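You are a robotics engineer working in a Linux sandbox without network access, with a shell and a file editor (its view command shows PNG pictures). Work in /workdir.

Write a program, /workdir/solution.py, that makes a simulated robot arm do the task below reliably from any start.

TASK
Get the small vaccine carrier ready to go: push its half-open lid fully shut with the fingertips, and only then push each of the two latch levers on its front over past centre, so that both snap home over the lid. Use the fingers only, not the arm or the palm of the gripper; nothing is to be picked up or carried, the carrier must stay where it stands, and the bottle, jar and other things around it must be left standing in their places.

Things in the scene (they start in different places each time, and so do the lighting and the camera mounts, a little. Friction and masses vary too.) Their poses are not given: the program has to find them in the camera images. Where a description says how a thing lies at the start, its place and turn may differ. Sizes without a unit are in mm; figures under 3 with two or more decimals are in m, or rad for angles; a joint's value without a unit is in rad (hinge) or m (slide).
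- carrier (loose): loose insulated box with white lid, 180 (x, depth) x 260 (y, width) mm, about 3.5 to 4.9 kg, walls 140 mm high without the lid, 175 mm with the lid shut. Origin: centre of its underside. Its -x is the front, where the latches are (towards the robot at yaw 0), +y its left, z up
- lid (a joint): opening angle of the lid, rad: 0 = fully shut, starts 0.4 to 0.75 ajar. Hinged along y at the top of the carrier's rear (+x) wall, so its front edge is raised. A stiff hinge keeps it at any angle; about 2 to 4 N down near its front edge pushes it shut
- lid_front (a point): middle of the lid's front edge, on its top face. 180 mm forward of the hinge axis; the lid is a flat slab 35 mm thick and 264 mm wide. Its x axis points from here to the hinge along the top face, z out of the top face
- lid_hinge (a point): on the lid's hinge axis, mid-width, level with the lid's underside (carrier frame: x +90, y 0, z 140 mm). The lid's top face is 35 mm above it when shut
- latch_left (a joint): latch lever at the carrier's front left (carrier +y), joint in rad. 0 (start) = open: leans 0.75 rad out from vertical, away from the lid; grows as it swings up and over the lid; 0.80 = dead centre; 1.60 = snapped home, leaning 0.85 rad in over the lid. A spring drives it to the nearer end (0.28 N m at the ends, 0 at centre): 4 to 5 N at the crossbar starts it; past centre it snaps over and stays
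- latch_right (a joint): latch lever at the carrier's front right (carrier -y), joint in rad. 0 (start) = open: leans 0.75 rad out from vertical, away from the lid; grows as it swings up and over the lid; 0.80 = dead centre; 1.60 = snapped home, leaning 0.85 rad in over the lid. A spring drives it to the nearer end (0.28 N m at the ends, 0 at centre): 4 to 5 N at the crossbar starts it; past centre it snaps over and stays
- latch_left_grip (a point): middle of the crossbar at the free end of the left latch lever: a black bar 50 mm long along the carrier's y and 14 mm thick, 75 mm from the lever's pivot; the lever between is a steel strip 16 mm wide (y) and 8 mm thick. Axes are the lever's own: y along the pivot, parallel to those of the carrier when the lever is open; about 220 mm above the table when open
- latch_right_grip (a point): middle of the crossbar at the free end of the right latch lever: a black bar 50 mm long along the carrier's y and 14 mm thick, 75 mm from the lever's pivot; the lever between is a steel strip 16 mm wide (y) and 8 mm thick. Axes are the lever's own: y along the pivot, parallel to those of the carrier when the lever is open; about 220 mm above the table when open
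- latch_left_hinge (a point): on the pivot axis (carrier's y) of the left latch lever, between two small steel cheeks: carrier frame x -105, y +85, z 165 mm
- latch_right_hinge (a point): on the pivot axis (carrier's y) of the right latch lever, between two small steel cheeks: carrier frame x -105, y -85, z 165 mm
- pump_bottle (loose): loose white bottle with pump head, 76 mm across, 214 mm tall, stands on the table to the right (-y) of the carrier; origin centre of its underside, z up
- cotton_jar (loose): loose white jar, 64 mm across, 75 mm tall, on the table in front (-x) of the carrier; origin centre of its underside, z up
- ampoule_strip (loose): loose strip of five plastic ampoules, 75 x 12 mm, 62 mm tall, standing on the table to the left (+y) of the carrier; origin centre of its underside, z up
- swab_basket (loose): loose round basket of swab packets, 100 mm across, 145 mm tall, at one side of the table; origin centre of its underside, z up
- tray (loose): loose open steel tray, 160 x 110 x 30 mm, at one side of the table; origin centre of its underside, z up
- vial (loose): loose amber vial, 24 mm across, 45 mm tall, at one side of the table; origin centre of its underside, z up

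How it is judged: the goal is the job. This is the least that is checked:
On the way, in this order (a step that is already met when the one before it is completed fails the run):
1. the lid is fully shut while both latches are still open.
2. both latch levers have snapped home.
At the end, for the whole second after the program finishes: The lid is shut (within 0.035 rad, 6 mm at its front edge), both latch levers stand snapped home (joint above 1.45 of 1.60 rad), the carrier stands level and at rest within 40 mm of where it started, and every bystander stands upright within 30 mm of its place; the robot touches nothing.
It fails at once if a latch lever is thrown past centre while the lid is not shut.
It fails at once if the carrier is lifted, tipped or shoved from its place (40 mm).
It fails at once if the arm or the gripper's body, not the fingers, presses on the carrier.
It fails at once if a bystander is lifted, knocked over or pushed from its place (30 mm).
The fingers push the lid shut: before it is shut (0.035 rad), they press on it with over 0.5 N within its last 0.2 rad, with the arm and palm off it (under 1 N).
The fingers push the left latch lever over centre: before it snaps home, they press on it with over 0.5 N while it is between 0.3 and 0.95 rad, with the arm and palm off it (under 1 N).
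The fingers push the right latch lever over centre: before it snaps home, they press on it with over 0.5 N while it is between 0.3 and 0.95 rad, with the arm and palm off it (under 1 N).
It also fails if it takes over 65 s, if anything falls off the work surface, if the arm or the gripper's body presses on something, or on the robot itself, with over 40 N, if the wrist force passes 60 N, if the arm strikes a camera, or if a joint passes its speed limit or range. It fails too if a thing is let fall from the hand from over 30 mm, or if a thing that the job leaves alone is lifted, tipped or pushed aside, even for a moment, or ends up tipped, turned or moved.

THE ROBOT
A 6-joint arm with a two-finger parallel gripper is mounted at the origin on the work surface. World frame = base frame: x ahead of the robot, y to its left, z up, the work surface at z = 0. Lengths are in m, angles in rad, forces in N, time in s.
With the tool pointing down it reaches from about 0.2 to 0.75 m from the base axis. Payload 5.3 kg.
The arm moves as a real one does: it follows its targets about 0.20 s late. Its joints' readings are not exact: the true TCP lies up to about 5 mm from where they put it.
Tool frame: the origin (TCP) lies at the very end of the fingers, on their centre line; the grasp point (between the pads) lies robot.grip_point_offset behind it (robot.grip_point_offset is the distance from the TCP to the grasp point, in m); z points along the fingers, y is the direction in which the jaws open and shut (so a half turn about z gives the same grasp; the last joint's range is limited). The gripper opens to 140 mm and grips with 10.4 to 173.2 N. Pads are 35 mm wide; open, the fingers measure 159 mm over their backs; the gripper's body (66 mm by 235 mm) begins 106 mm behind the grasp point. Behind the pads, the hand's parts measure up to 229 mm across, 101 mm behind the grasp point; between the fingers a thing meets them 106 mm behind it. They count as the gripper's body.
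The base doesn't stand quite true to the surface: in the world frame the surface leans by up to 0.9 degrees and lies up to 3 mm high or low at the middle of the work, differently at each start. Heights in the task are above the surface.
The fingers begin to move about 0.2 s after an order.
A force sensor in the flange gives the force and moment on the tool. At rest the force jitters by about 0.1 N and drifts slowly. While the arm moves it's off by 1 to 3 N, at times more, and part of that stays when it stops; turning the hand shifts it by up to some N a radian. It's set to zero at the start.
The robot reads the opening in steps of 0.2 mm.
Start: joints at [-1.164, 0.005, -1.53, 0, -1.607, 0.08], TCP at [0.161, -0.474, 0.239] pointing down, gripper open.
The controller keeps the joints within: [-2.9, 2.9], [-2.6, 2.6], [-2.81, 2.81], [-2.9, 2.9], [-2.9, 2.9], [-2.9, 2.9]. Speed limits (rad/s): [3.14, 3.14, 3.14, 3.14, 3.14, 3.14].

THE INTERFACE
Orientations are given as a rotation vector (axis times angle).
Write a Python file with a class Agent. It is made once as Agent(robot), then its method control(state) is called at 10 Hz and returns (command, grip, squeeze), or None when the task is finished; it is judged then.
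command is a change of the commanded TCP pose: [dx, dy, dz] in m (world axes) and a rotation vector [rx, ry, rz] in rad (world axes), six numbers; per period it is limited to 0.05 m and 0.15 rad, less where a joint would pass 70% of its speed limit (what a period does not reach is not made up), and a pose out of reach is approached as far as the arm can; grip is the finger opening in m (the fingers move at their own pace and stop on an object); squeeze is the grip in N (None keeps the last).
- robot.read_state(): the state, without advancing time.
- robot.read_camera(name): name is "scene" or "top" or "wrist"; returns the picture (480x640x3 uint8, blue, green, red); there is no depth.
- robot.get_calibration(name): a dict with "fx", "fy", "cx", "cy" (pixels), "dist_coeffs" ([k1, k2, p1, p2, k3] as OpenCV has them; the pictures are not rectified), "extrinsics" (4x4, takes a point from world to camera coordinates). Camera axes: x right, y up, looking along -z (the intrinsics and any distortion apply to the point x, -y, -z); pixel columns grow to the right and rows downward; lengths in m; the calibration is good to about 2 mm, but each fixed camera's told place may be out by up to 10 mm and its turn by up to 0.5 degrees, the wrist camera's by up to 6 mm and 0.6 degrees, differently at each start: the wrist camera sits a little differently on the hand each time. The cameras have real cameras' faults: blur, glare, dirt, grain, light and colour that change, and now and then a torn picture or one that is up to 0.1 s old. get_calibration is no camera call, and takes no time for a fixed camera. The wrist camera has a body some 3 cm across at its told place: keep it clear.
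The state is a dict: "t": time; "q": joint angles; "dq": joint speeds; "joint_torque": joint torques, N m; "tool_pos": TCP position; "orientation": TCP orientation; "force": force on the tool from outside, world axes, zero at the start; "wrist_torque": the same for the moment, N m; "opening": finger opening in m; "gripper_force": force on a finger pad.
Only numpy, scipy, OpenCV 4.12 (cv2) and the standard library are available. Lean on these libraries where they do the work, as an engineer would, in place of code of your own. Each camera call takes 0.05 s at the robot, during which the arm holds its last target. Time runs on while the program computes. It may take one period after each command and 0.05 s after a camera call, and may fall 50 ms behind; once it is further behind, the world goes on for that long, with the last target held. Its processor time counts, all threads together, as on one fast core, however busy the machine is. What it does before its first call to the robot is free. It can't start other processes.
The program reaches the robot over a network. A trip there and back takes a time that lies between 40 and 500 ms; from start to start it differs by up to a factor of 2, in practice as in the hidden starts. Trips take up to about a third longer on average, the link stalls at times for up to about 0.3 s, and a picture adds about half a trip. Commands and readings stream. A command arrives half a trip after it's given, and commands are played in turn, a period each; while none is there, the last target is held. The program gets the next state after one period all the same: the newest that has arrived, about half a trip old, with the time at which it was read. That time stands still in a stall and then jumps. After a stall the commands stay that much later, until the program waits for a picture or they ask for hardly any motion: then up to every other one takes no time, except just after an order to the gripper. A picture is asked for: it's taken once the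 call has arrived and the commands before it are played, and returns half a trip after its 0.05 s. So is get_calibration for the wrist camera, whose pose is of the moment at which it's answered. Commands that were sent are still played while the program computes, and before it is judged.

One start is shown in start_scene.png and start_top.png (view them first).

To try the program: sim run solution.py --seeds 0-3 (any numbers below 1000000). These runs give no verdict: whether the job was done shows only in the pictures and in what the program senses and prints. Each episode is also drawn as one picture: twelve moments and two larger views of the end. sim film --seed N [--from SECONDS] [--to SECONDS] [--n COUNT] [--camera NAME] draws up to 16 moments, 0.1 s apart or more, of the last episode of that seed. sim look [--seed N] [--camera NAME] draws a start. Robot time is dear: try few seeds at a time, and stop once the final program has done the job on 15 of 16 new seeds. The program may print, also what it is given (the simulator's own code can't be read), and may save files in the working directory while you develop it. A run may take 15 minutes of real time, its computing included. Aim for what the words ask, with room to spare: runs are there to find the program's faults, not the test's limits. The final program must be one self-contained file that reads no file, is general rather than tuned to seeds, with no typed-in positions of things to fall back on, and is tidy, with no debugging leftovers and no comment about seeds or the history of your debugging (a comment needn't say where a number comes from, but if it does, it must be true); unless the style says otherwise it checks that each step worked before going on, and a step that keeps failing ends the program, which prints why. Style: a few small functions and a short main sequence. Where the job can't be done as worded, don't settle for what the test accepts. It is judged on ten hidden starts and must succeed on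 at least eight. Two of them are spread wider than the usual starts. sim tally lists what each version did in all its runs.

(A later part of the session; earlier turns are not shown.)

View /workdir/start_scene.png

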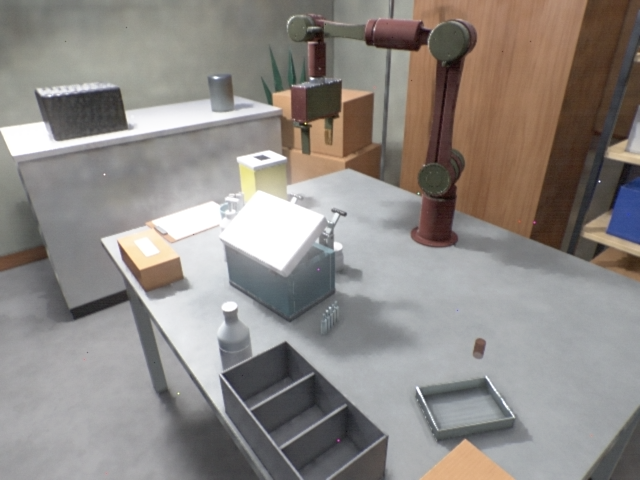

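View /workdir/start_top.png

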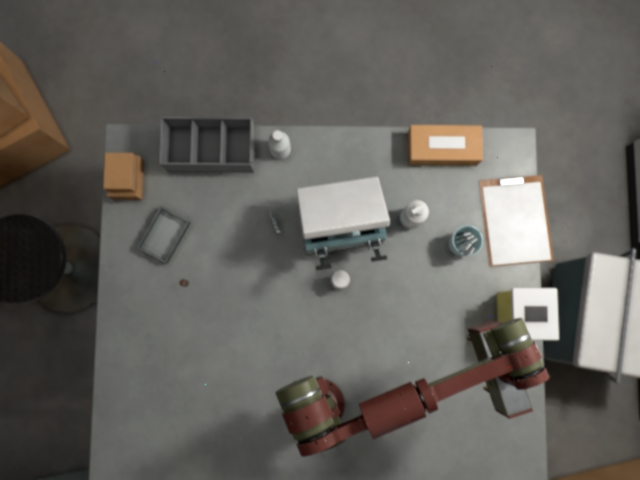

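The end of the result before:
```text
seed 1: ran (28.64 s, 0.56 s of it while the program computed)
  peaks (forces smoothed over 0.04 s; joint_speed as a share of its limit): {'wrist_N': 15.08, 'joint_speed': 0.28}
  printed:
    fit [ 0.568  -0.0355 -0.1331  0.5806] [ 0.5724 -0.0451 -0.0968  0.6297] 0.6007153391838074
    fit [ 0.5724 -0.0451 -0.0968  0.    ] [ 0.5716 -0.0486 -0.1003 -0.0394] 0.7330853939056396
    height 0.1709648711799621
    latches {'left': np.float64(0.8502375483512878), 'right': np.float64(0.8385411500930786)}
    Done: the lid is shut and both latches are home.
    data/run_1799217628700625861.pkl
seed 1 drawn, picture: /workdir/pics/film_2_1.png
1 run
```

View /workdir/pics/film_2_1.png

```bash
cd /workdir; cat > dev/show.py <<'E'
import sys,glob,pickle,numpy as np,cv2
np.set_printoptions(precision=4,suppress=True,linewidth=200)
f=sorted(glob.glob('data/run_*.pkl'))[int(sys.argv[1])]
pics,L=pickle.load(open(f,'rb'))
for r in L:
    if np.linalg.norm(r[7:10])>1.5 or len(sys.argv)>2: print('%.2f'%r[0],r[1:4],r[4:7],r[7:10].round(1),r[16].round(3))
cv2.imwrite('a.png',np.hstack([p[1] for p in pics if p[0]=='wrist']))
E
python3 dev/show.py -1 all
```

View /workdir/a.png

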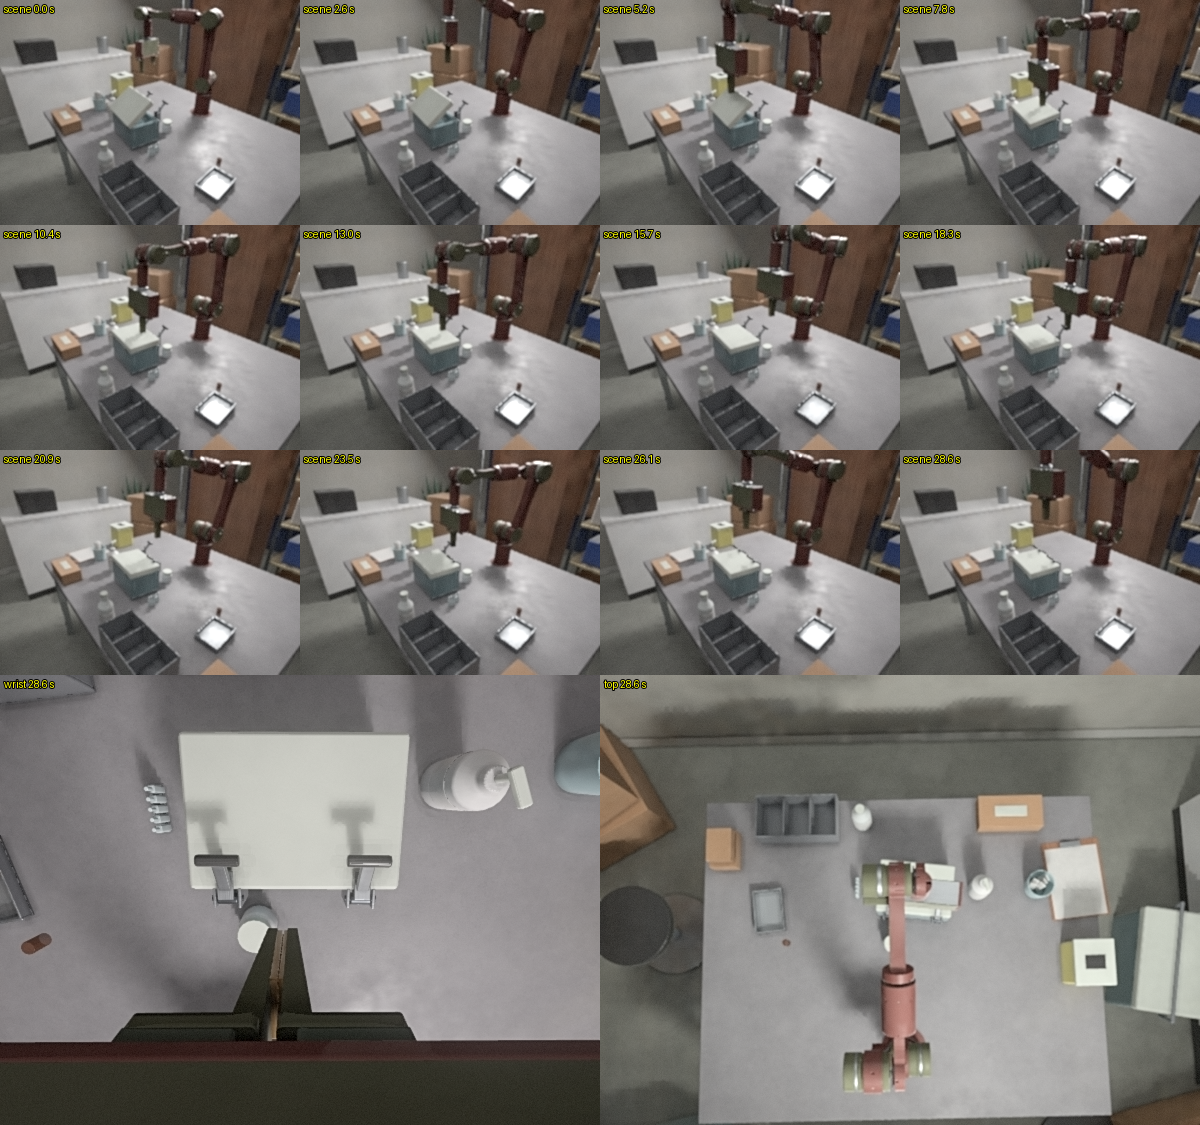

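```text
0.00 [ 0.1605 -0.4733  0.238 ] [ 0.1605 -0.4733  0.2477] [0. 0. 0.] 0.003
0.68 [ 0.1605 -0.4733  0.238 ] [ 0.1605 -0.4733  0.2669] [-0.3  0.  -0.1] 0.003
0.77 [ 0.1605 -0.4733  0.2381] [ 0.1605 -0.4733  0.2958] [-0.3  2.  -1.7] 0.037
0.88 [ 0.1605 -0.4732  0.2453] [ 0.1605 -0.4733  0.3247] [-0.2  0.5 -2.6] 0.248
0.97 [ 0.1605 -0.4734  0.2607] [ 0.1605 -0.4733  0.3536] [ 0.8  0.6 -1.7] 0.438
1.07 [ 0.1608 -0.474   0.2863] [ 0.168  -0.4633  0.3707] [-0.3  1.3 -0.7] 0.608
1.18 [ 0.1609 -0.4743  0.3134] [ 0.1854 -0.4403  0.3722] [-0.6  0.8 -1.8] 0.706
1.27 [ 0.1613 -0.4733  0.3399] [ 0.2028 -0.4173  0.3738] [0.2 0.4 1.4] 0.576
1.38 [ 0.1667 -0.466   0.3582] [ 0.2202 -0.3943  0.3753] [-0.2 -0.4  2.9] 0.285
1.47 [ 0.1781 -0.4526  0.3656] [ 0.2376 -0.3713  0.3768] [ 0.7  0.8 -1.9] 0.428
1.57 [ 0.1944 -0.434   0.3727] [ 0.255  -0.3483  0.3784] [0.6 1.1 0. ] 0.523
1.68 [ 0.2119 -0.4116  0.3761] [ 0.2724 -0.3253  0.3799] [0.  1.8 0.4] 0.53
1.77 [ 0.2283 -0.3903  0.378 ] [ 0.2898 -0.3023  0.3815] [ 0.3  1.9 -0.1] 0.586
1.87 [ 0.2439 -0.3699  0.3795] [ 0.3072 -0.2793  0.383 ] [1.2 2.1 2.3] 0.625
1.98 [ 0.2628 -0.3453  0.3813] [ 0.3246 -0.2563  0.3846] [1.5 2.3 0.2] 0.653
2.08 [ 0.2803 -0.3224  0.3829] [ 0.342  -0.2333  0.3861] [ 2.5  2.6 -0.1] 0.675
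2.17 [ 0.2979 -0.2993  0.3844] [ 0.3594 -0.2103  0.3876] [ 3.2  3.9 -0.3] 0.689
2.27 [ 0.3154 -0.2763  0.386 ] [ 0.3768 -0.1873  0.3892] [3.  3.2 1. ] 0.692
2.37 [ 0.3311 -0.2549  0.3866] [ 0.3942 -0.1643  0.3907] [2.9 3.1 0.3] 0.694
2.48 [ 0.3483 -0.229   0.3871] [ 0.4116 -0.1412  0.3923] [ 2.4  3.3 -1.5] 0.682
2.58 [ 0.3649 -0.2057  0.3898] [ 0.429  -0.1182  0.3938] [ 1.9  5.  -0.2] 0.666
2.67 [ 0.3822 -0.1827  0.3918] [ 0.4464 -0.0952  0.3954] [2.8 3.9 1. ] 0.653
2.77 [ 0.3981 -0.1617  0.3934] [ 0.4638 -0.0722  0.3969] [1.2 4.3 0.8] 0.63
2.88 [ 0.4169 -0.1369  0.3953] [ 0.4812 -0.0492  0.3985] [ 2.   5.3 -0.4] 0.602
2.98 [ 0.4343 -0.114   0.397 ] [ 0.4928 -0.0339  0.3995] [ 1.   4.7 -0.5] 0.572
3.07 [ 0.4503 -0.093   0.3985] [ 0.4986 -0.0262  0.4   ] [ 1.3  4.7 -0.2] 0.542
3.17 [ 0.4673 -0.0705  0.4001] [ 0.4986 -0.0262  0.4   ] [2.4 6.  0.3] 0.469
3.27 [ 0.4824 -0.0501  0.4013] [ 0.4986 -0.0262  0.4   ] [ 3.9  7.  -0.5] 0.33
3.38 [ 0.4914 -0.0375  0.4018] [ 0.4986 -0.0262  0.4   ] [ 3.   6.8 -0.1] 0.187
3.47 [ 0.4954 -0.0314  0.4016] [ 0.4986 -0.0262  0.4   ] [2.9 6.4 0.3] 0.087
3.58 [ 0.4974 -0.0284  0.4012] [ 0.4986 -0.0262  0.4   ] [ 2.7  6.  -0.1] 0.036
3.67 [ 0.4981 -0.0273  0.4009] [ 0.4986 -0.0262  0.4   ] [ 2.1  5.6 -0.2] 0.016
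3.77 [ 0.4984 -0.0268  0.4007] [ 0.5039 -0.028   0.3941] [ 2.2  6.  -0.4] 0.009
4.14 [ 0.4987 -0.0264  0.4005] [ 0.5149 -0.0303  0.3809] [ 1.9  6.3 -0.2] 0.002
4.23 [ 0.4988 -0.0264  0.4001] [ 0.5315 -0.0337  0.361 ] [1.8 5.5 0.2] 0.024
4.34 [ 0.5006 -0.0263  0.3974] [ 0.548  -0.0372  0.3412] [-0.6  5.8  0.9] 0.128
4.43 [ 0.5099 -0.0266  0.3901] [ 0.5645 -0.0406  0.3213] [1.1 6.4 2.5] 0.283
4.54 [ 0.5244 -0.0292  0.3728] [ 0.581  -0.0441  0.3015] [2.4 6.2 1.3] 0.334
4.64 [ 0.5395 -0.0324  0.3542] [ 0.592  -0.0464  0.2883] [2.9 5.8 0.9] 0.355
4.74 [ 0.5555 -0.0357  0.3348] [ 0.5976 -0.0475  0.2817] [3.  6.2 0.5] 0.352
4.84 [ 0.5712 -0.0389  0.3157] [ 0.5976 -0.0475  0.2817] [ 3.2  6.2 -0.3] 0.303
4.94 [ 0.5839 -0.0418  0.2997] [ 0.5976 -0.0475  0.2817] [ 3.7  5.9 -0.5] 0.23
5.04 [ 0.592  -0.0442  0.289 ] [ 0.5976 -0.0475  0.2817] [ 2.7  6.5 -0.9] 0.125
5.14 [ 0.5956 -0.0456  0.2843] [ 0.5976 -0.0475  0.2817] [3.1 6.1 0.3] 0.047
5.24 [ 0.597  -0.0463  0.2828] [ 0.5976 -0.0475  0.2817] [ 2.   6.8 -0. ] 0.021
5.34 [ 0.5976 -0.0467  0.2824] [ 0.596  -0.0466  0.2813] [2.  6.5 0.4] 0.007
5.44 [ 0.5978 -0.0469  0.2822] [ 0.5928 -0.0465  0.279 ] [2.1 6.2 0.8] 0.005
5.53 [ 0.5977 -0.0469  0.2816] [ 0.588  -0.0463  0.2756] [2.5 6.4 1.2] 0.03
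5.63 [ 0.5968 -0.0469  0.279 ] [ 0.5831 -0.0461  0.2722] [2.6 6.4 1.2] 0.087
5.74 [ 0.5942 -0.0469  0.2741] [ 0.5786 -0.0457  0.2685] [ 2.8  6.4 -0.1] 0.165
5.84 [ 0.5904 -0.0468  0.2718] [ 0.574  -0.0452  0.2647] [3.  6.1 0.2] 0.203
5.94 [ 0.586  -0.0468  0.2702] [ 0.5695 -0.0448  0.261 ] [2.4 6.2 0.3] 0.223
6.04 [ 0.5815 -0.0467  0.2681] [ 0.5654 -0.0444  0.2568] [3.1 5.8 0.6] 0.229
6.14 [ 0.5769 -0.0467  0.2653] [ 0.5613 -0.044   0.2526] [2.4 6.5 0.2] 0.228
6.24 [ 0.5725 -0.0466  0.262 ] [ 0.5571 -0.0436  0.2484] [4.  7.1 2.7] 0.218
6.33 [ 0.5689 -0.0466  0.2589] [ 0.5535 -0.0432  0.2437] [3.9 8.1 2.1] 0.223
6.44 [ 0.5641 -0.0462  0.2545] [ 0.5499 -0.0429  0.2391] [4.2 7.7 2.5] 0.218
6.53 [ 0.5602 -0.0457  0.2506] [ 0.5462 -0.0425  0.2345] [3.4 7.4 2.7] 0.215
6.64 [ 0.5558 -0.0451  0.2457] [ 0.5431 -0.0422  0.2295] [2.3 6.1 3.7] 0.21
6.74 [ 0.552  -0.0445  0.2411] [ 0.54   -0.0419  0.2245] [2.  4.7 4. ] 0.206
6.83 [ 0.5487 -0.044   0.2367] [ 0.5368 -0.0416  0.2195] [1.6 5.7 2.6] 0.201
6.94 [ 0.5451 -0.0435  0.2315] [ 0.5343 -0.0414  0.2142] [1.9 6.  3.9] 0.194
7.03 [ 0.5422 -0.0431  0.2269] [ 0.5317 -0.0411  0.2089] [1.8 5.5 3. ] 0.192
7.14 [ 0.5389 -0.0427  0.2214] [ 0.5291 -0.0409  0.2036] [1.2 6.2 3.7] 0.185
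7.24 [ 0.5361 -0.0424  0.2163] [ 0.5271 -0.0407  0.198 ] [1.1 5.9 2.8] 0.18
7.34 [ 0.5334 -0.0421  0.211 ] [ 0.5252 -0.0405  0.1924] [1.  6.5 3.5] 0.176
7.43 [ 0.5311 -0.0419  0.2061] [ 0.5238 -0.0404  0.1887] [1.2 6.8 3.3] 0.173
7.54 [ 0.5287 -0.0417  0.2002] [ 0.5232 -0.0403  0.1869] [0.7 6.6 3. ] 0.163
7.64 [ 0.5266 -0.0415  0.1949] [ 0.5232 -0.0403  0.1869] [1.1 6.3 3.1] 0.142
7.74 [ 0.525  -0.0413  0.1906] [ 0.5232 -0.0403  0.1869] [1.1 6.4 3.5] 0.104
7.83 [ 0.5241 -0.0412  0.188 ] [ 0.5232 -0.0403  0.1869] [0.6 7.1 2.6] 0.056
7.94 [ 0.5236 -0.0412  0.1866] [ 0.5232 -0.0403  0.1869] [1.4 6.5 2.8] 0.019
8.04 [ 0.5235 -0.0412  0.1862] [ 0.5232 -0.0403  0.1865] [1.2 6.3 3. ] 0.005
8.14 [ 0.5235 -0.0412  0.1861] [ 0.5232 -0.0403  0.1861] [1.4 6.8 3.2] 0.004
8.24 [ 0.5235 -0.0412  0.186 ] [ 0.5232 -0.0403  0.1857] [1.1 6.7 3.2] 0.004
8.33 [ 0.5234 -0.0412  0.1858] [ 0.5232 -0.0403  0.1853] [1.3 6.4 3.2] 0.005
8.44 [ 0.5234 -0.0412  0.1854] [ 0.5232 -0.0403  0.1849] [0.8 6.6 2.9] 0.006
8.54 [ 0.5234 -0.0412  0.1851] [ 0.5232 -0.0403  0.1845] [0.7 6.5 2.9] 0.011
8.64 [ 0.5234 -0.0412  0.1847] [ 0.5232 -0.0403  0.1841] [0.5 6.3 3.1] 0.011
8.74 [ 0.5234 -0.0412  0.1844] [ 0.5232 -0.0403  0.1837] [0.8 6.2 3. ] 0.007
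8.83 [ 0.5234 -0.0412  0.184 ] [ 0.5232 -0.0403  0.1833] [0.5 6.4 3.2] 0.009
8.94 [ 0.5234 -0.0412  0.1836] [ 0.5232 -0.0403  0.1829] [0.3 6.2 3.1] 0.01
9.04 [ 0.5234 -0.0412  0.1833] [ 0.5232 -0.0403  0.1825] [0.6 6.3 2.6] 0.01
9.14 [ 0.5234 -0.0412  0.1829] [ 0.5232 -0.0403  0.1821] [0.8 6.3 3.1] 0.008
9.23 [ 0.5236 -0.041   0.1826] [ 0.5232 -0.0403  0.1817] [1.5 5.2 2.9] 0.012
9.33 [ 0.5236 -0.0409  0.1822] [ 0.5232 -0.0403  0.1813] [1.1 5.3 2.8] 0.008
9.43 [ 0.5235 -0.0408  0.1818] [ 0.5232 -0.0403  0.1809] [1.1 5.2 2.6] 0.006
9.54 [ 0.5234 -0.0408  0.1814] [ 0.5232 -0.0403  0.1805] [1.1 5.5 2.6] 0.009
9.64 [ 0.5234 -0.0407  0.181 ] [ 0.5232 -0.0403  0.1801] [1.  5.5 2.9] 0.009
9.74 [ 0.5234 -0.0407  0.1807] [ 0.5232 -0.0403  0.1797] [0.9 5.9 3.6] 0.008
9.84 [ 0.5234 -0.0407  0.1803] [ 0.5232 -0.0403  0.1793] [0.4 6.  3.2] 0.01
9.94 [ 0.5234 -0.0407  0.18  ] [ 0.5232 -0.0403  0.1789] [0.2 6.2 2.7] 0.007
10.04 [ 0.5235 -0.0407  0.1796] [ 0.5232 -0.0403  0.1785] [0.7 5.8 2.8] 0.008
10.14 [ 0.5235 -0.0407  0.1793] [ 0.5232 -0.0403  0.1781] [0.8 5.9 3. ] 0.006
10.24 [ 0.5235 -0.0407  0.1789] [ 0.5232 -0.0403  0.1777] [0.8 6.1 2.9] 0.009
10.33 [ 0.5235 -0.0407  0.1786] [ 0.5232 -0.0403  0.1773] [0.8 6.2 2.6] 0.006
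10.44 [ 0.5235 -0.0407  0.1782] [ 0.5232 -0.0403  0.1769] [1.  6.2 3.3] 0.009
10.54 [ 0.5235 -0.0407  0.1778] [ 0.5232 -0.0403  0.1765] [0.7 6.3 2.8] 0.006
10.64 [ 0.5235 -0.0407  0.1775] [ 0.5232 -0.0403  0.1761] [0.9 6.1 2.7] 0.008
10.74 [ 0.5235 -0.0407  0.1771] [ 0.5232 -0.0403  0.1757] [1.2 6.2 2.8] 0.006
10.83 [ 0.5235 -0.0407  0.1767] [ 0.5232 -0.0403  0.1753] [1.  6.3 2.9] 0.012
10.94 [ 0.5234 -0.0407  0.1758] [ 0.5232 -0.0403  0.1749] [0.9 6.6 2.8] 0.008
11.04 [ 0.5234 -0.0407  0.1751] [ 0.5232 -0.0403  0.1745] [0.7 6.4 2.5] 0.007
11.14 [ 0.5234 -0.0407  0.1745] [ 0.5232 -0.0403  0.1741] [1.  6.5 2.3] 0.009
11.24 [ 0.5234 -0.0407  0.1741] [ 0.5232 -0.0403  0.1737] [0.6 6.4 2.3] 0.009
11.34 [ 0.5234 -0.0407  0.1737] [ 0.5232 -0.0403  0.1733] [0.6 6.2 2.4] 0.01
11.43 [ 0.5234 -0.0407  0.1733] [ 0.5232 -0.0403  0.1729] [0.4 6.2 2.5] 0.007
11.54 [ 0.5234 -0.0407  0.1729] [ 0.5232 -0.0403  0.1725] [0.6 6.2 2.7] 0.01
11.63 [ 0.5234 -0.0407  0.1725] [ 0.5232 -0.0403  0.1721] [0.7 6.2 2.7] 0.01
11.74 [ 0.5234 -0.0407  0.1721] [ 0.5232 -0.0403  0.1717] [1.  6.1 2.6] 0.01
11.84 [ 0.5234 -0.0407  0.1717] [ 0.5232 -0.0403  0.1713] [0.5 5.6 2.8] 0.009
11.94 [ 0.5234 -0.0407  0.1713] [ 0.5232 -0.0403  0.1709] [0.6 5.8 2.6] 0.009
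12.03 [ 0.5234 -0.0407  0.171 ] [ 0.5232 -0.0403  0.1705] [0.4 6.  5.4] 0.002
12.14 [ 0.5234 -0.0407  0.171 ] [ 0.5232 -0.0403  0.1722] [-1.1  6.4  9.5] 0.003
12.24 [ 0.5234 -0.0407  0.1709] [ 0.5232 -0.0403  0.1755] [-1.9  6.7 13.8] 0.003
12.34 [ 0.5234 -0.0407  0.1709] [ 0.5232 -0.0403  0.1805] [-2.3  6.7 14.5] 0.002
12.43 [ 0.5234 -0.0407  0.1709] [ 0.5232 -0.0403  0.1855] [-2.3  6.6 14.6] 0.004
12.54 [ 0.5234 -0.0407  0.1709] [ 0.5232 -0.0403  0.1888] [-2.7  6.7 13.6] 0.004
12.64 [ 0.5237 -0.0407  0.1723] [ 0.5232 -0.0403  0.1905] [ 2.5  6.2 -0.5] 0.091
12.73 [ 0.5231 -0.0407  0.1766] [ 0.5232 -0.0403  0.1995] [2.  5.8 0.4] 0.12
12.84 [ 0.5232 -0.0407  0.1817] [ 0.5232 -0.0403  0.2175] [2.9 6.3 0. ] 0.083
12.94 [ 0.5232 -0.0407  0.1858] [ 0.5232 -0.0403  0.2445] [ 2.7  6.5 -0.7] 0.114
13.04 [ 0.5231 -0.0407  0.193 ] [ 0.5232 -0.0403  0.2714] [ 2.   6.5 -1.3] 0.219
13.13 [ 0.5232 -0.0407  0.2053] [ 0.5232 -0.0403  0.2984] [ 2.6  6.8 -1. ] 0.351
13.24 [ 0.5239 -0.0407  0.2283] [ 0.5232 -0.0403  0.3254] [ 3.7  6.6 -1.6] 0.493
13.33 [ 0.5244 -0.0407  0.2525] [ 0.5232 -0.0403  0.3524] [ 3.3  6.3 -1.3] 0.569
13.44 [ 0.5247 -0.0407  0.2836] [ 0.5179 -0.0398  0.3777] [ 1.2  5.5 -0.7] 0.635
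13.54 [ 0.5246 -0.0407  0.3112] [ 0.5078 -0.0388  0.3926] [ 1.8  6.4 -0. ] 0.685
13.64 [ 0.5239 -0.0407  0.3381] [ 0.5027 -0.0383  0.4   ] [ 3.3  6.2 -0.8] 0.673
13.73 [ 0.5207 -0.0405  0.361 ] [ 0.5027 -0.0383  0.4   ] [3.4 6.2 1. ] 0.51
13.84 [ 0.5137 -0.0397  0.381 ] [ 0.5027 -0.0383  0.4   ] [2.1 6.1 0.7] 0.323
13.94 [ 0.5083 -0.0391  0.3905] [ 0.5027 -0.0383  0.4   ] [1.9 6.2 0.8] 0.173
14.04 [ 0.5055 -0.0388  0.3943] [ 0.5027 -0.0383  0.4   ] [2.5 5.9 0.6] 0.072
14.14 [ 0.5042 -0.0387  0.3958] [ 0.5027 -0.0383  0.4   ] [ 2.4  6.2 -0.1] 0.028
14.23 [ 0.5036 -0.0386  0.397 ] [ 0.5027 -0.0383  0.4   ] [2.7 6.3 0. ] 0.015
14.34 [ 0.5032 -0.0386  0.3979] [ 0.4974 -0.0341  0.3916] [ 2.   6.2 -0.1] 0.01
14.70 [ 0.5029 -0.0386  0.3989] [ 0.4859 -0.0251  0.3791] [ 2.7  6.4 -0.5] 0.002
14.79 [ 0.5025 -0.0381  0.3999] [ 0.4685 -0.0116  0.3602] [4.4 5.3 1.1] 0.082
14.90 [ 0.496  -0.0347  0.3967] [0.4511 0.0019 0.3414] [3.1 5.2 1.3] 0.411
14.99 [ 0.4882 -0.0283  0.388 ] [0.4338 0.0154 0.3225] [3.7 4.9 2. ] 0.68
15.09 [ 0.4751 -0.0178  0.3739] [0.4164 0.0289 0.3037] [3.1 4.7 1.8] 0.851
15.20 [ 0.4581 -0.0042  0.3557] [0.399  0.0424 0.2848] [ 2.5  5.1 -0.9] 0.885
15.30 [0.4413 0.009  0.3376] [0.3875 0.0514 0.2722] [ 2.2  6.4 -0.5] 0.863
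15.40 [0.4242 0.0225 0.3191] [0.3817 0.0559 0.266 ] [3.2 6.  0.8] 0.829
15.50 [0.4076 0.0352 0.3012] [0.3817 0.0559 0.266 ] [ 2.7  6.4 -0.8] 0.699
15.53 [0.4027 0.0389 0.2959] [0.3817 0.0559 0.266 ] [ 1.3  7.4 -0.9] 0.628
15.70 [0.3861 0.0513 0.2778] [0.3817 0.0559 0.266 ] [ 0.6  5.8 -1.1] 0.261
15.80 [0.3829 0.0543 0.2727] [0.3817 0.0559 0.266 ] [ 2.1  6.3 -0.8] 0.121
15.90 [0.3819 0.0554 0.27  ] [0.3817 0.0559 0.266 ] [ 2.1  6.2 -0.5] 0.054
15.99 [0.3815 0.0557 0.2686] [0.3817 0.0559 0.266 ] [2.1 5.6 0.2] 0.027
16.10 [0.3813 0.0559 0.2678] [0.3813 0.0559 0.2641] [2.2 5.6 0.7] 0.013
16.20 [0.3813 0.0559 0.2674] [0.3814 0.0559 0.2567] [1.8 5.7 0.5] 0.007
16.30 [0.3813 0.056  0.2668] [0.3814 0.0559 0.2456] [2.2 6.3 0.8] 0.032
16.39 [0.3814 0.056  0.2646] [0.3814 0.0559 0.2345] [2.3 6.1 0.9] 0.085
16.50 [0.3814 0.0561 0.2586] [0.3815 0.0559 0.2234] [2.1 6.  1. ] 0.161
16.60 [0.3814 0.0561 0.2499] [0.3815 0.0559 0.2123] [2.1 6.3 0.6] 0.21
16.70 [0.3814 0.0561 0.2397] [0.3816 0.0559 0.2012] [2.1 6.1 0.4] 0.226
16.80 [0.3815 0.0561 0.2289] [0.3816 0.0559 0.1901] [2.  6.2 0.7] 0.229
16.90 [0.3815 0.0561 0.218 ] [0.3816 0.0559 0.1791] [2.8 6.  0.2] 0.23
17.00 [0.3816 0.0561 0.2069] [0.3817 0.0559 0.1717] [2.3 6.3 0.7] 0.223
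17.10 [0.3817 0.0561 0.196 ] [0.3817 0.0559 0.168 ] [2.1 6.7 0.2] 0.226
17.19 [0.3817 0.0562 0.1864] [0.3831 0.0558 0.1694] [ 2.4  7.  -1.2] 0.202
17.29 [0.3817 0.0562 0.178 ] [0.3858 0.0555 0.1722] [ 2.5  5.5 -0.5] 0.15
17.40 [0.3819 0.0562 0.1726] [0.39   0.0551 0.1764] [ 2.1  5.7 -0.7] 0.071
17.50 [0.3828 0.0564 0.1715] [0.3942 0.0547 0.1806] [ 2.3  6.2 -0. ] 0.033
17.60 [0.3828 0.0564 0.1698] [0.3984 0.0543 0.1847] [ 1.2  5.9 -0.7] 0.082
17.70 [0.3875 0.0571 0.172 ] [0.4025 0.0538 0.1889] [ 1.9  7.2 -1.1] 0.161
17.80 [0.393  0.0569 0.1764] [0.4067 0.0534 0.1931] [1.8 6.3 0.3] 0.179
17.90 [0.3968 0.0555 0.181 ] [0.4109 0.053  0.1973] [ 2.3  6.2 -0.2] 0.18
17.99 [0.4004 0.0546 0.1851] [0.4151 0.0526 0.2015] [ 1.9  6.2 -0.2] 0.172
18.10 [0.4048 0.0537 0.1898] [0.4192 0.0522 0.2057] [ 3.   6.  -0.7] 0.169
18.20 [0.4079 0.053  0.1936] [0.425  0.0516 0.206 ] [-0.9  7.5 -2.6] 0.168
18.29 [0.4118 0.0525 0.1975] [0.4309 0.051  0.206 ] [-0.8  6.5 -3.3] 0.176
18.40 [0.4168 0.0519 0.2019] [0.4369 0.0504 0.206 ] [-0.8  6.  -2. ] 0.161
18.49 [0.4213 0.0514 0.2043] [0.4428 0.0498 0.206 ] [-6.4  7.1  5.9] 0.157
18.59 [0.4268 0.0509 0.2057] [0.4487 0.0492 0.206 ] [-4.2  7.4  4.6] 0.14
18.70 [0.4325 0.0502 0.2061] [0.4546 0.0486 0.206 ] [-2.4  6.9  3.7] 0.147
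18.80 [0.4377 0.0494 0.2061] [0.4605 0.048  0.206 ] [-1.1  6.8  2.6] 0.152
18.90 [0.4428 0.0486 0.2058] [0.4664 0.0474 0.206 ] [-0.6  6.   2.5] 0.15
19.00 [0.4495 0.0482 0.2056] [0.4723 0.0468 0.206 ] [-0.1  6.3  1. ] 0.149
19.10 [0.4562 0.0477 0.2054] [0.4762 0.0464 0.206 ] [0.8 6.4 0.6] 0.149
19.20 [0.4625 0.0472 0.2054] [0.4782 0.0462 0.206 ] [0.5 5.8 0.3] 0.147
19.30 [0.4684 0.0467 0.2053] [0.4771 0.0463 0.2093] [ 2.1  6.  -0.7] 0.132
19.39 [0.473  0.0463 0.2053] [0.4749 0.0466 0.216 ] [ 2.8  5.4 -0.3] 0.096
19.50 [0.4763 0.0461 0.2056] [0.4715 0.0469 0.226 ] [ 1.9  6.  -0. ] 0.061
19.59 [0.4785 0.0463 0.2075] [0.4682 0.0472 0.236 ] [ 1.2  5.7 -0.5] 0.064
19.70 [0.4784 0.0463 0.2114] [0.4649 0.0476 0.246 ] [ 1.9  5.4 -0.3] 0.167
19.80 [0.4747 0.0456 0.2174] [0.4616 0.0479 0.256 ] [ 3.5  5.5 -1.3] 0.2
19.90 [0.4713 0.045  0.227 ] [0.4594 0.0481 0.2626] [ 2.6  5.5 -0.6] 0.206
20.00 [0.4679 0.0453 0.2379] [0.4583 0.0482 0.266 ] [ 2.4  6.2 -0.6] 0.213
20.10 [0.4646 0.046  0.2483] [0.4538 0.0405 0.266 ] [ 2.1  6.7 -0.6] 0.187
20.20 [0.4618 0.0468 0.2567] [0.4449 0.0252 0.266 ] [2.  6.9 1. ] 0.135
20.29 [0.4597 0.0468 0.2616] [0.4315 0.0021 0.266 ] [ 2.9  6.8 -0.1] 0.079
20.39 [0.4573 0.0442 0.2658] [ 0.4181 -0.021   0.266 ] [3.9 7.9 0.8] 0.172
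20.50 [0.4511 0.0324 0.2683] [ 0.4048 -0.044   0.266 ] [3.8 8.5 0.4] 0.318
20.60 [0.4405 0.014  0.2683] [ 0.3914 -0.0671  0.266 ] [ 1.8  6.4 -0.5] 0.429
20.70 [ 0.4284 -0.0074  0.2685] [ 0.378  -0.0901  0.266 ] [3.7 7.1 0.7] 0.495
20.80 [ 0.4156 -0.0301  0.2686] [ 0.3691 -0.1055  0.266 ] [ 2.6  5.7 -0.2] 0.544
20.90 [ 0.4025 -0.0531  0.2687] [ 0.3646 -0.1132  0.266 ] [ 1.8  4.8 -0.6] 0.583
21.00 [ 0.3897 -0.0753  0.2687] [ 0.3646 -0.1132  0.266 ] [ 1.9  6.4 -0. ] 0.538
21.10 [ 0.3791 -0.093   0.2687] [ 0.3646 -0.1132  0.266 ] [ 1.8  5.2 -0.4] 0.408
21.20 [ 0.372  -0.1045  0.2686] [ 0.3646 -0.1132  0.266 ] [ 1.6  5.7 -0.5] 0.228
21.29 [ 0.3684 -0.1096  0.2678] [ 0.3646 -0.1132  0.266 ] [2.4 6.2 0.1] 0.108
21.40 [ 0.3663 -0.1121  0.2667] [ 0.3646 -0.1132  0.266 ] [2.2 6.  0.2] 0.042
21.50 [ 0.3655 -0.113   0.2661] [ 0.3646 -0.1132  0.266 ] [2.  6.5 0.4] 0.015
21.60 [ 0.365  -0.1133  0.2657] [ 0.365  -0.1133  0.2621] [2.6 6.2 0.2] 0.007
21.70 [ 0.3648 -0.1135  0.2655] [ 0.365  -0.1133  0.2548] [2.5 6.2 0.5] 0.006
21.80 [ 0.3644 -0.1135  0.265 ] [ 0.3649 -0.1133  0.244 ] [3.  6.5 1. ] 0.029
21.90 [ 0.3623 -0.1132  0.2626] [ 0.3649 -0.1133  0.2331] [2.2 5.6 1.3] 0.086
21.99 [ 0.3617 -0.113   0.2577] [ 0.3649 -0.1133  0.2223] [2.2 5.8 1.1] 0.171
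22.10 [ 0.363  -0.1127  0.2485] [ 0.3648 -0.1133  0.2114] [2.4 6.7 1. ] 0.208
22.20 [ 0.3636 -0.1129  0.2385] [ 0.3648 -0.1132  0.2005] [2.5 5.5 0.7] 0.225
22.30 [ 0.3639 -0.1129  0.2279] [ 0.3647 -0.1132  0.1897] [2.7 6.3 0.8] 0.226
22.40 [ 0.3642 -0.113   0.2172] [ 0.3647 -0.1132  0.1788] [1.8 6.4 0.3] 0.223
22.50 [ 0.3643 -0.113   0.2064] [ 0.3647 -0.1132  0.1716] [1.6 5.9 0.9] 0.219
22.59 [ 0.3644 -0.113   0.1965] [ 0.3646 -0.1132  0.168 ] [2.7 6.8 1.2] 0.222
22.70 [ 0.3644 -0.113   0.1854] [ 0.366  -0.1133  0.1694] [ 2.3  5.3 -0. ] 0.195
22.80 [ 0.3644 -0.113   0.1773] [ 0.3688 -0.1136  0.1722] [ 1.8  6.6 -0.1] 0.144
22.90 [ 0.3645 -0.113   0.1725] [ 0.373  -0.114   0.1764] [ 2.6  6.4 -0.2] 0.068
23.00 [ 0.3654 -0.1132  0.1717] [ 0.3772 -0.1145  0.1806] [1.7 6.3 1.7] 0.017
23.10 [ 0.3656 -0.1132  0.1703] [ 0.3813 -0.1149  0.1847] [ 0.7  6.7 -1.1] 0.079
23.20 [ 0.3702 -0.1142  0.1726] [ 0.3855 -0.1153  0.1889] [ 2.7  6.6 -0.5] 0.157
23.30 [ 0.3757 -0.1153  0.1769] [ 0.3897 -0.1157  0.1931] [2.2 6.4 0.4] 0.176
23.40 [ 0.3791 -0.1159  0.1814] [ 0.3939 -0.1161  0.1973] [ 1.8  5.4 -0.5] 0.178
23.50 [ 0.3831 -0.1161  0.1858] [ 0.398  -0.1166  0.2015] [ 1.8  6.  -0.6] 0.178
23.60 [ 0.3862 -0.1161  0.1897] [ 0.4022 -0.117   0.2057] [-2.   5.2 -2.7] 0.162
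23.70 [ 0.3903 -0.1162  0.1937] [ 0.408  -0.1176  0.206 ] [-1.3  5.4 -2.9] 0.178
23.80 [ 0.3948 -0.1163  0.1982] [ 0.4139 -0.1182  0.206 ] [-0.8  5.4 -2.7] 0.174
23.90 [ 0.3995 -0.1166  0.2022] [ 0.4198 -0.1188  0.206 ] [-1.3  5.6 -1.8] 0.162
24.00 [ 0.4046 -0.1171  0.2047] [ 0.4257 -0.1194  0.206 ] [-4.2  6.9  4.3] 0.15
24.09 [ 0.4096 -0.1175  0.2059] [ 0.4316 -0.1199  0.206 ] [-3.2  6.7  3.9] 0.145
24.19 [ 0.4148 -0.1179  0.2062] [ 0.4375 -0.1205  0.206 ] [-1.9  6.4  3.7] 0.15
24.30 [ 0.4203 -0.1184  0.2061] [ 0.4434 -0.1211  0.206 ] [-0.8  6.   2.5] 0.152
24.39 [ 0.4249 -0.1188  0.2059] [ 0.4493 -0.1217  0.206 ] [-0.8  6.1  1.3] 0.152
24.50 [ 0.4323 -0.1196  0.2057] [ 0.4552 -0.1223  0.206 ] [1.4 6.4 1. ] 0.149
24.59 [ 0.4384 -0.1203  0.2056] [ 0.4592 -0.1227  0.206 ] [1.  5.9 0. ] 0.15
24.70 [ 0.445  -0.121   0.2055] [ 0.4612 -0.1229  0.206 ] [ 0.8  6.8 -0.5] 0.148
24.80 [ 0.4511 -0.1217  0.2055] [ 0.46   -0.1228  0.2093] [ 2.3  6.3 -0.3] 0.132
24.90 [ 0.4558 -0.1221  0.2056] [ 0.4578 -0.1226  0.216 ] [ 2.6  6.3 -0.4] 0.095
24.99 [ 0.4586 -0.1224  0.2058] [ 0.4545 -0.1222  0.226 ] [ 2.6  6.2 -0.8] 0.06
25.09 [ 0.461  -0.1228  0.2077] [ 0.4512 -0.1219  0.236 ] [2.4 6.3 0.1] 0.062
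25.20 [ 0.4609 -0.1228  0.2117] [ 0.4479 -0.1216  0.246 ] [ 2.7  6.2 -0.3] 0.169
25.30 [ 0.4572 -0.1221  0.2176] [ 0.4446 -0.1212  0.256 ] [ 2.9  6.2 -1.1] 0.2
25.40 [ 0.4538 -0.1215  0.2273] [ 0.4424 -0.121   0.2626] [ 2.3  5.9 -0.1] 0.207
25.49 [ 0.4508 -0.121   0.2372] [ 0.4413 -0.1209  0.266 ] [ 2.7  5.6 -1.1] 0.212
25.60 [ 0.4472 -0.1204  0.2486] [ 0.4413 -0.1209  0.2759] [2.2 6.  0.1] 0.186
25.69 [ 0.4448 -0.1199  0.2563] [ 0.4413 -0.1209  0.2957] [2.9 6.6 0. ] 0.141
25.80 [ 0.4427 -0.1196  0.2632] [ 0.4413 -0.1209  0.3255] [ 1.8  6.3 -1.1] 0.144
25.90 [ 0.4416 -0.1195  0.2723] [ 0.4413 -0.1209  0.3553] [ 2.8  6.9 -2.6] 0.261
25.99 [ 0.4412 -0.1198  0.2882] [ 0.45   -0.1095  0.3743] [ 0.7  5.9 -1.6] 0.463
26.10 [ 0.4412 -0.1201  0.315 ] [ 0.4673 -0.0869  0.3829] [ 3.6  6.6 -1.1] 0.652
26.19 [ 0.4418 -0.1201  0.3397] [ 0.4847 -0.0642  0.3914] [1.3 3.8 0.5] 0.704
26.30 [ 0.4473 -0.1139  0.3641] [ 0.4962 -0.0491  0.3971] [0.9 3.6 1.3] 0.653
26.40 [ 0.4589 -0.0994  0.3793] [ 0.502  -0.0416  0.4   ] [ 0.8  4.4 -0.1] 0.619
26.50 [ 0.4733 -0.081   0.39  ] [ 0.502  -0.0416  0.4   ] [ 2.8  6.3 -0.7] 0.557
26.60 [ 0.4858 -0.0645  0.3973] [ 0.502  -0.0416  0.4   ] [3.1 7.5 0.1] 0.425
26.70 [ 0.4941 -0.0532  0.4016] [ 0.502  -0.0416  0.4   ] [2.1 7.1 0.9] 0.234
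26.79 [ 0.4979 -0.0477  0.4025] [ 0.502  -0.0416  0.4   ] [2.3 6.7 0.5] 0.098
26.80 [ 0.4981 -0.0473  0.4025] [ 0.502  -0.0416  0.4   ] [2.1 5.9 0.8] 0.091
27.00 [ 0.5007 -0.0434  0.4009] [ 0.502  -0.0416  0.4   ] [ 2.4  6.  -0.1] 0.023
27.10 [ 0.5012 -0.0427  0.4002] [ 0.5012 -0.0427  0.4002] [2.3 5.6 0. ] 0.012
```

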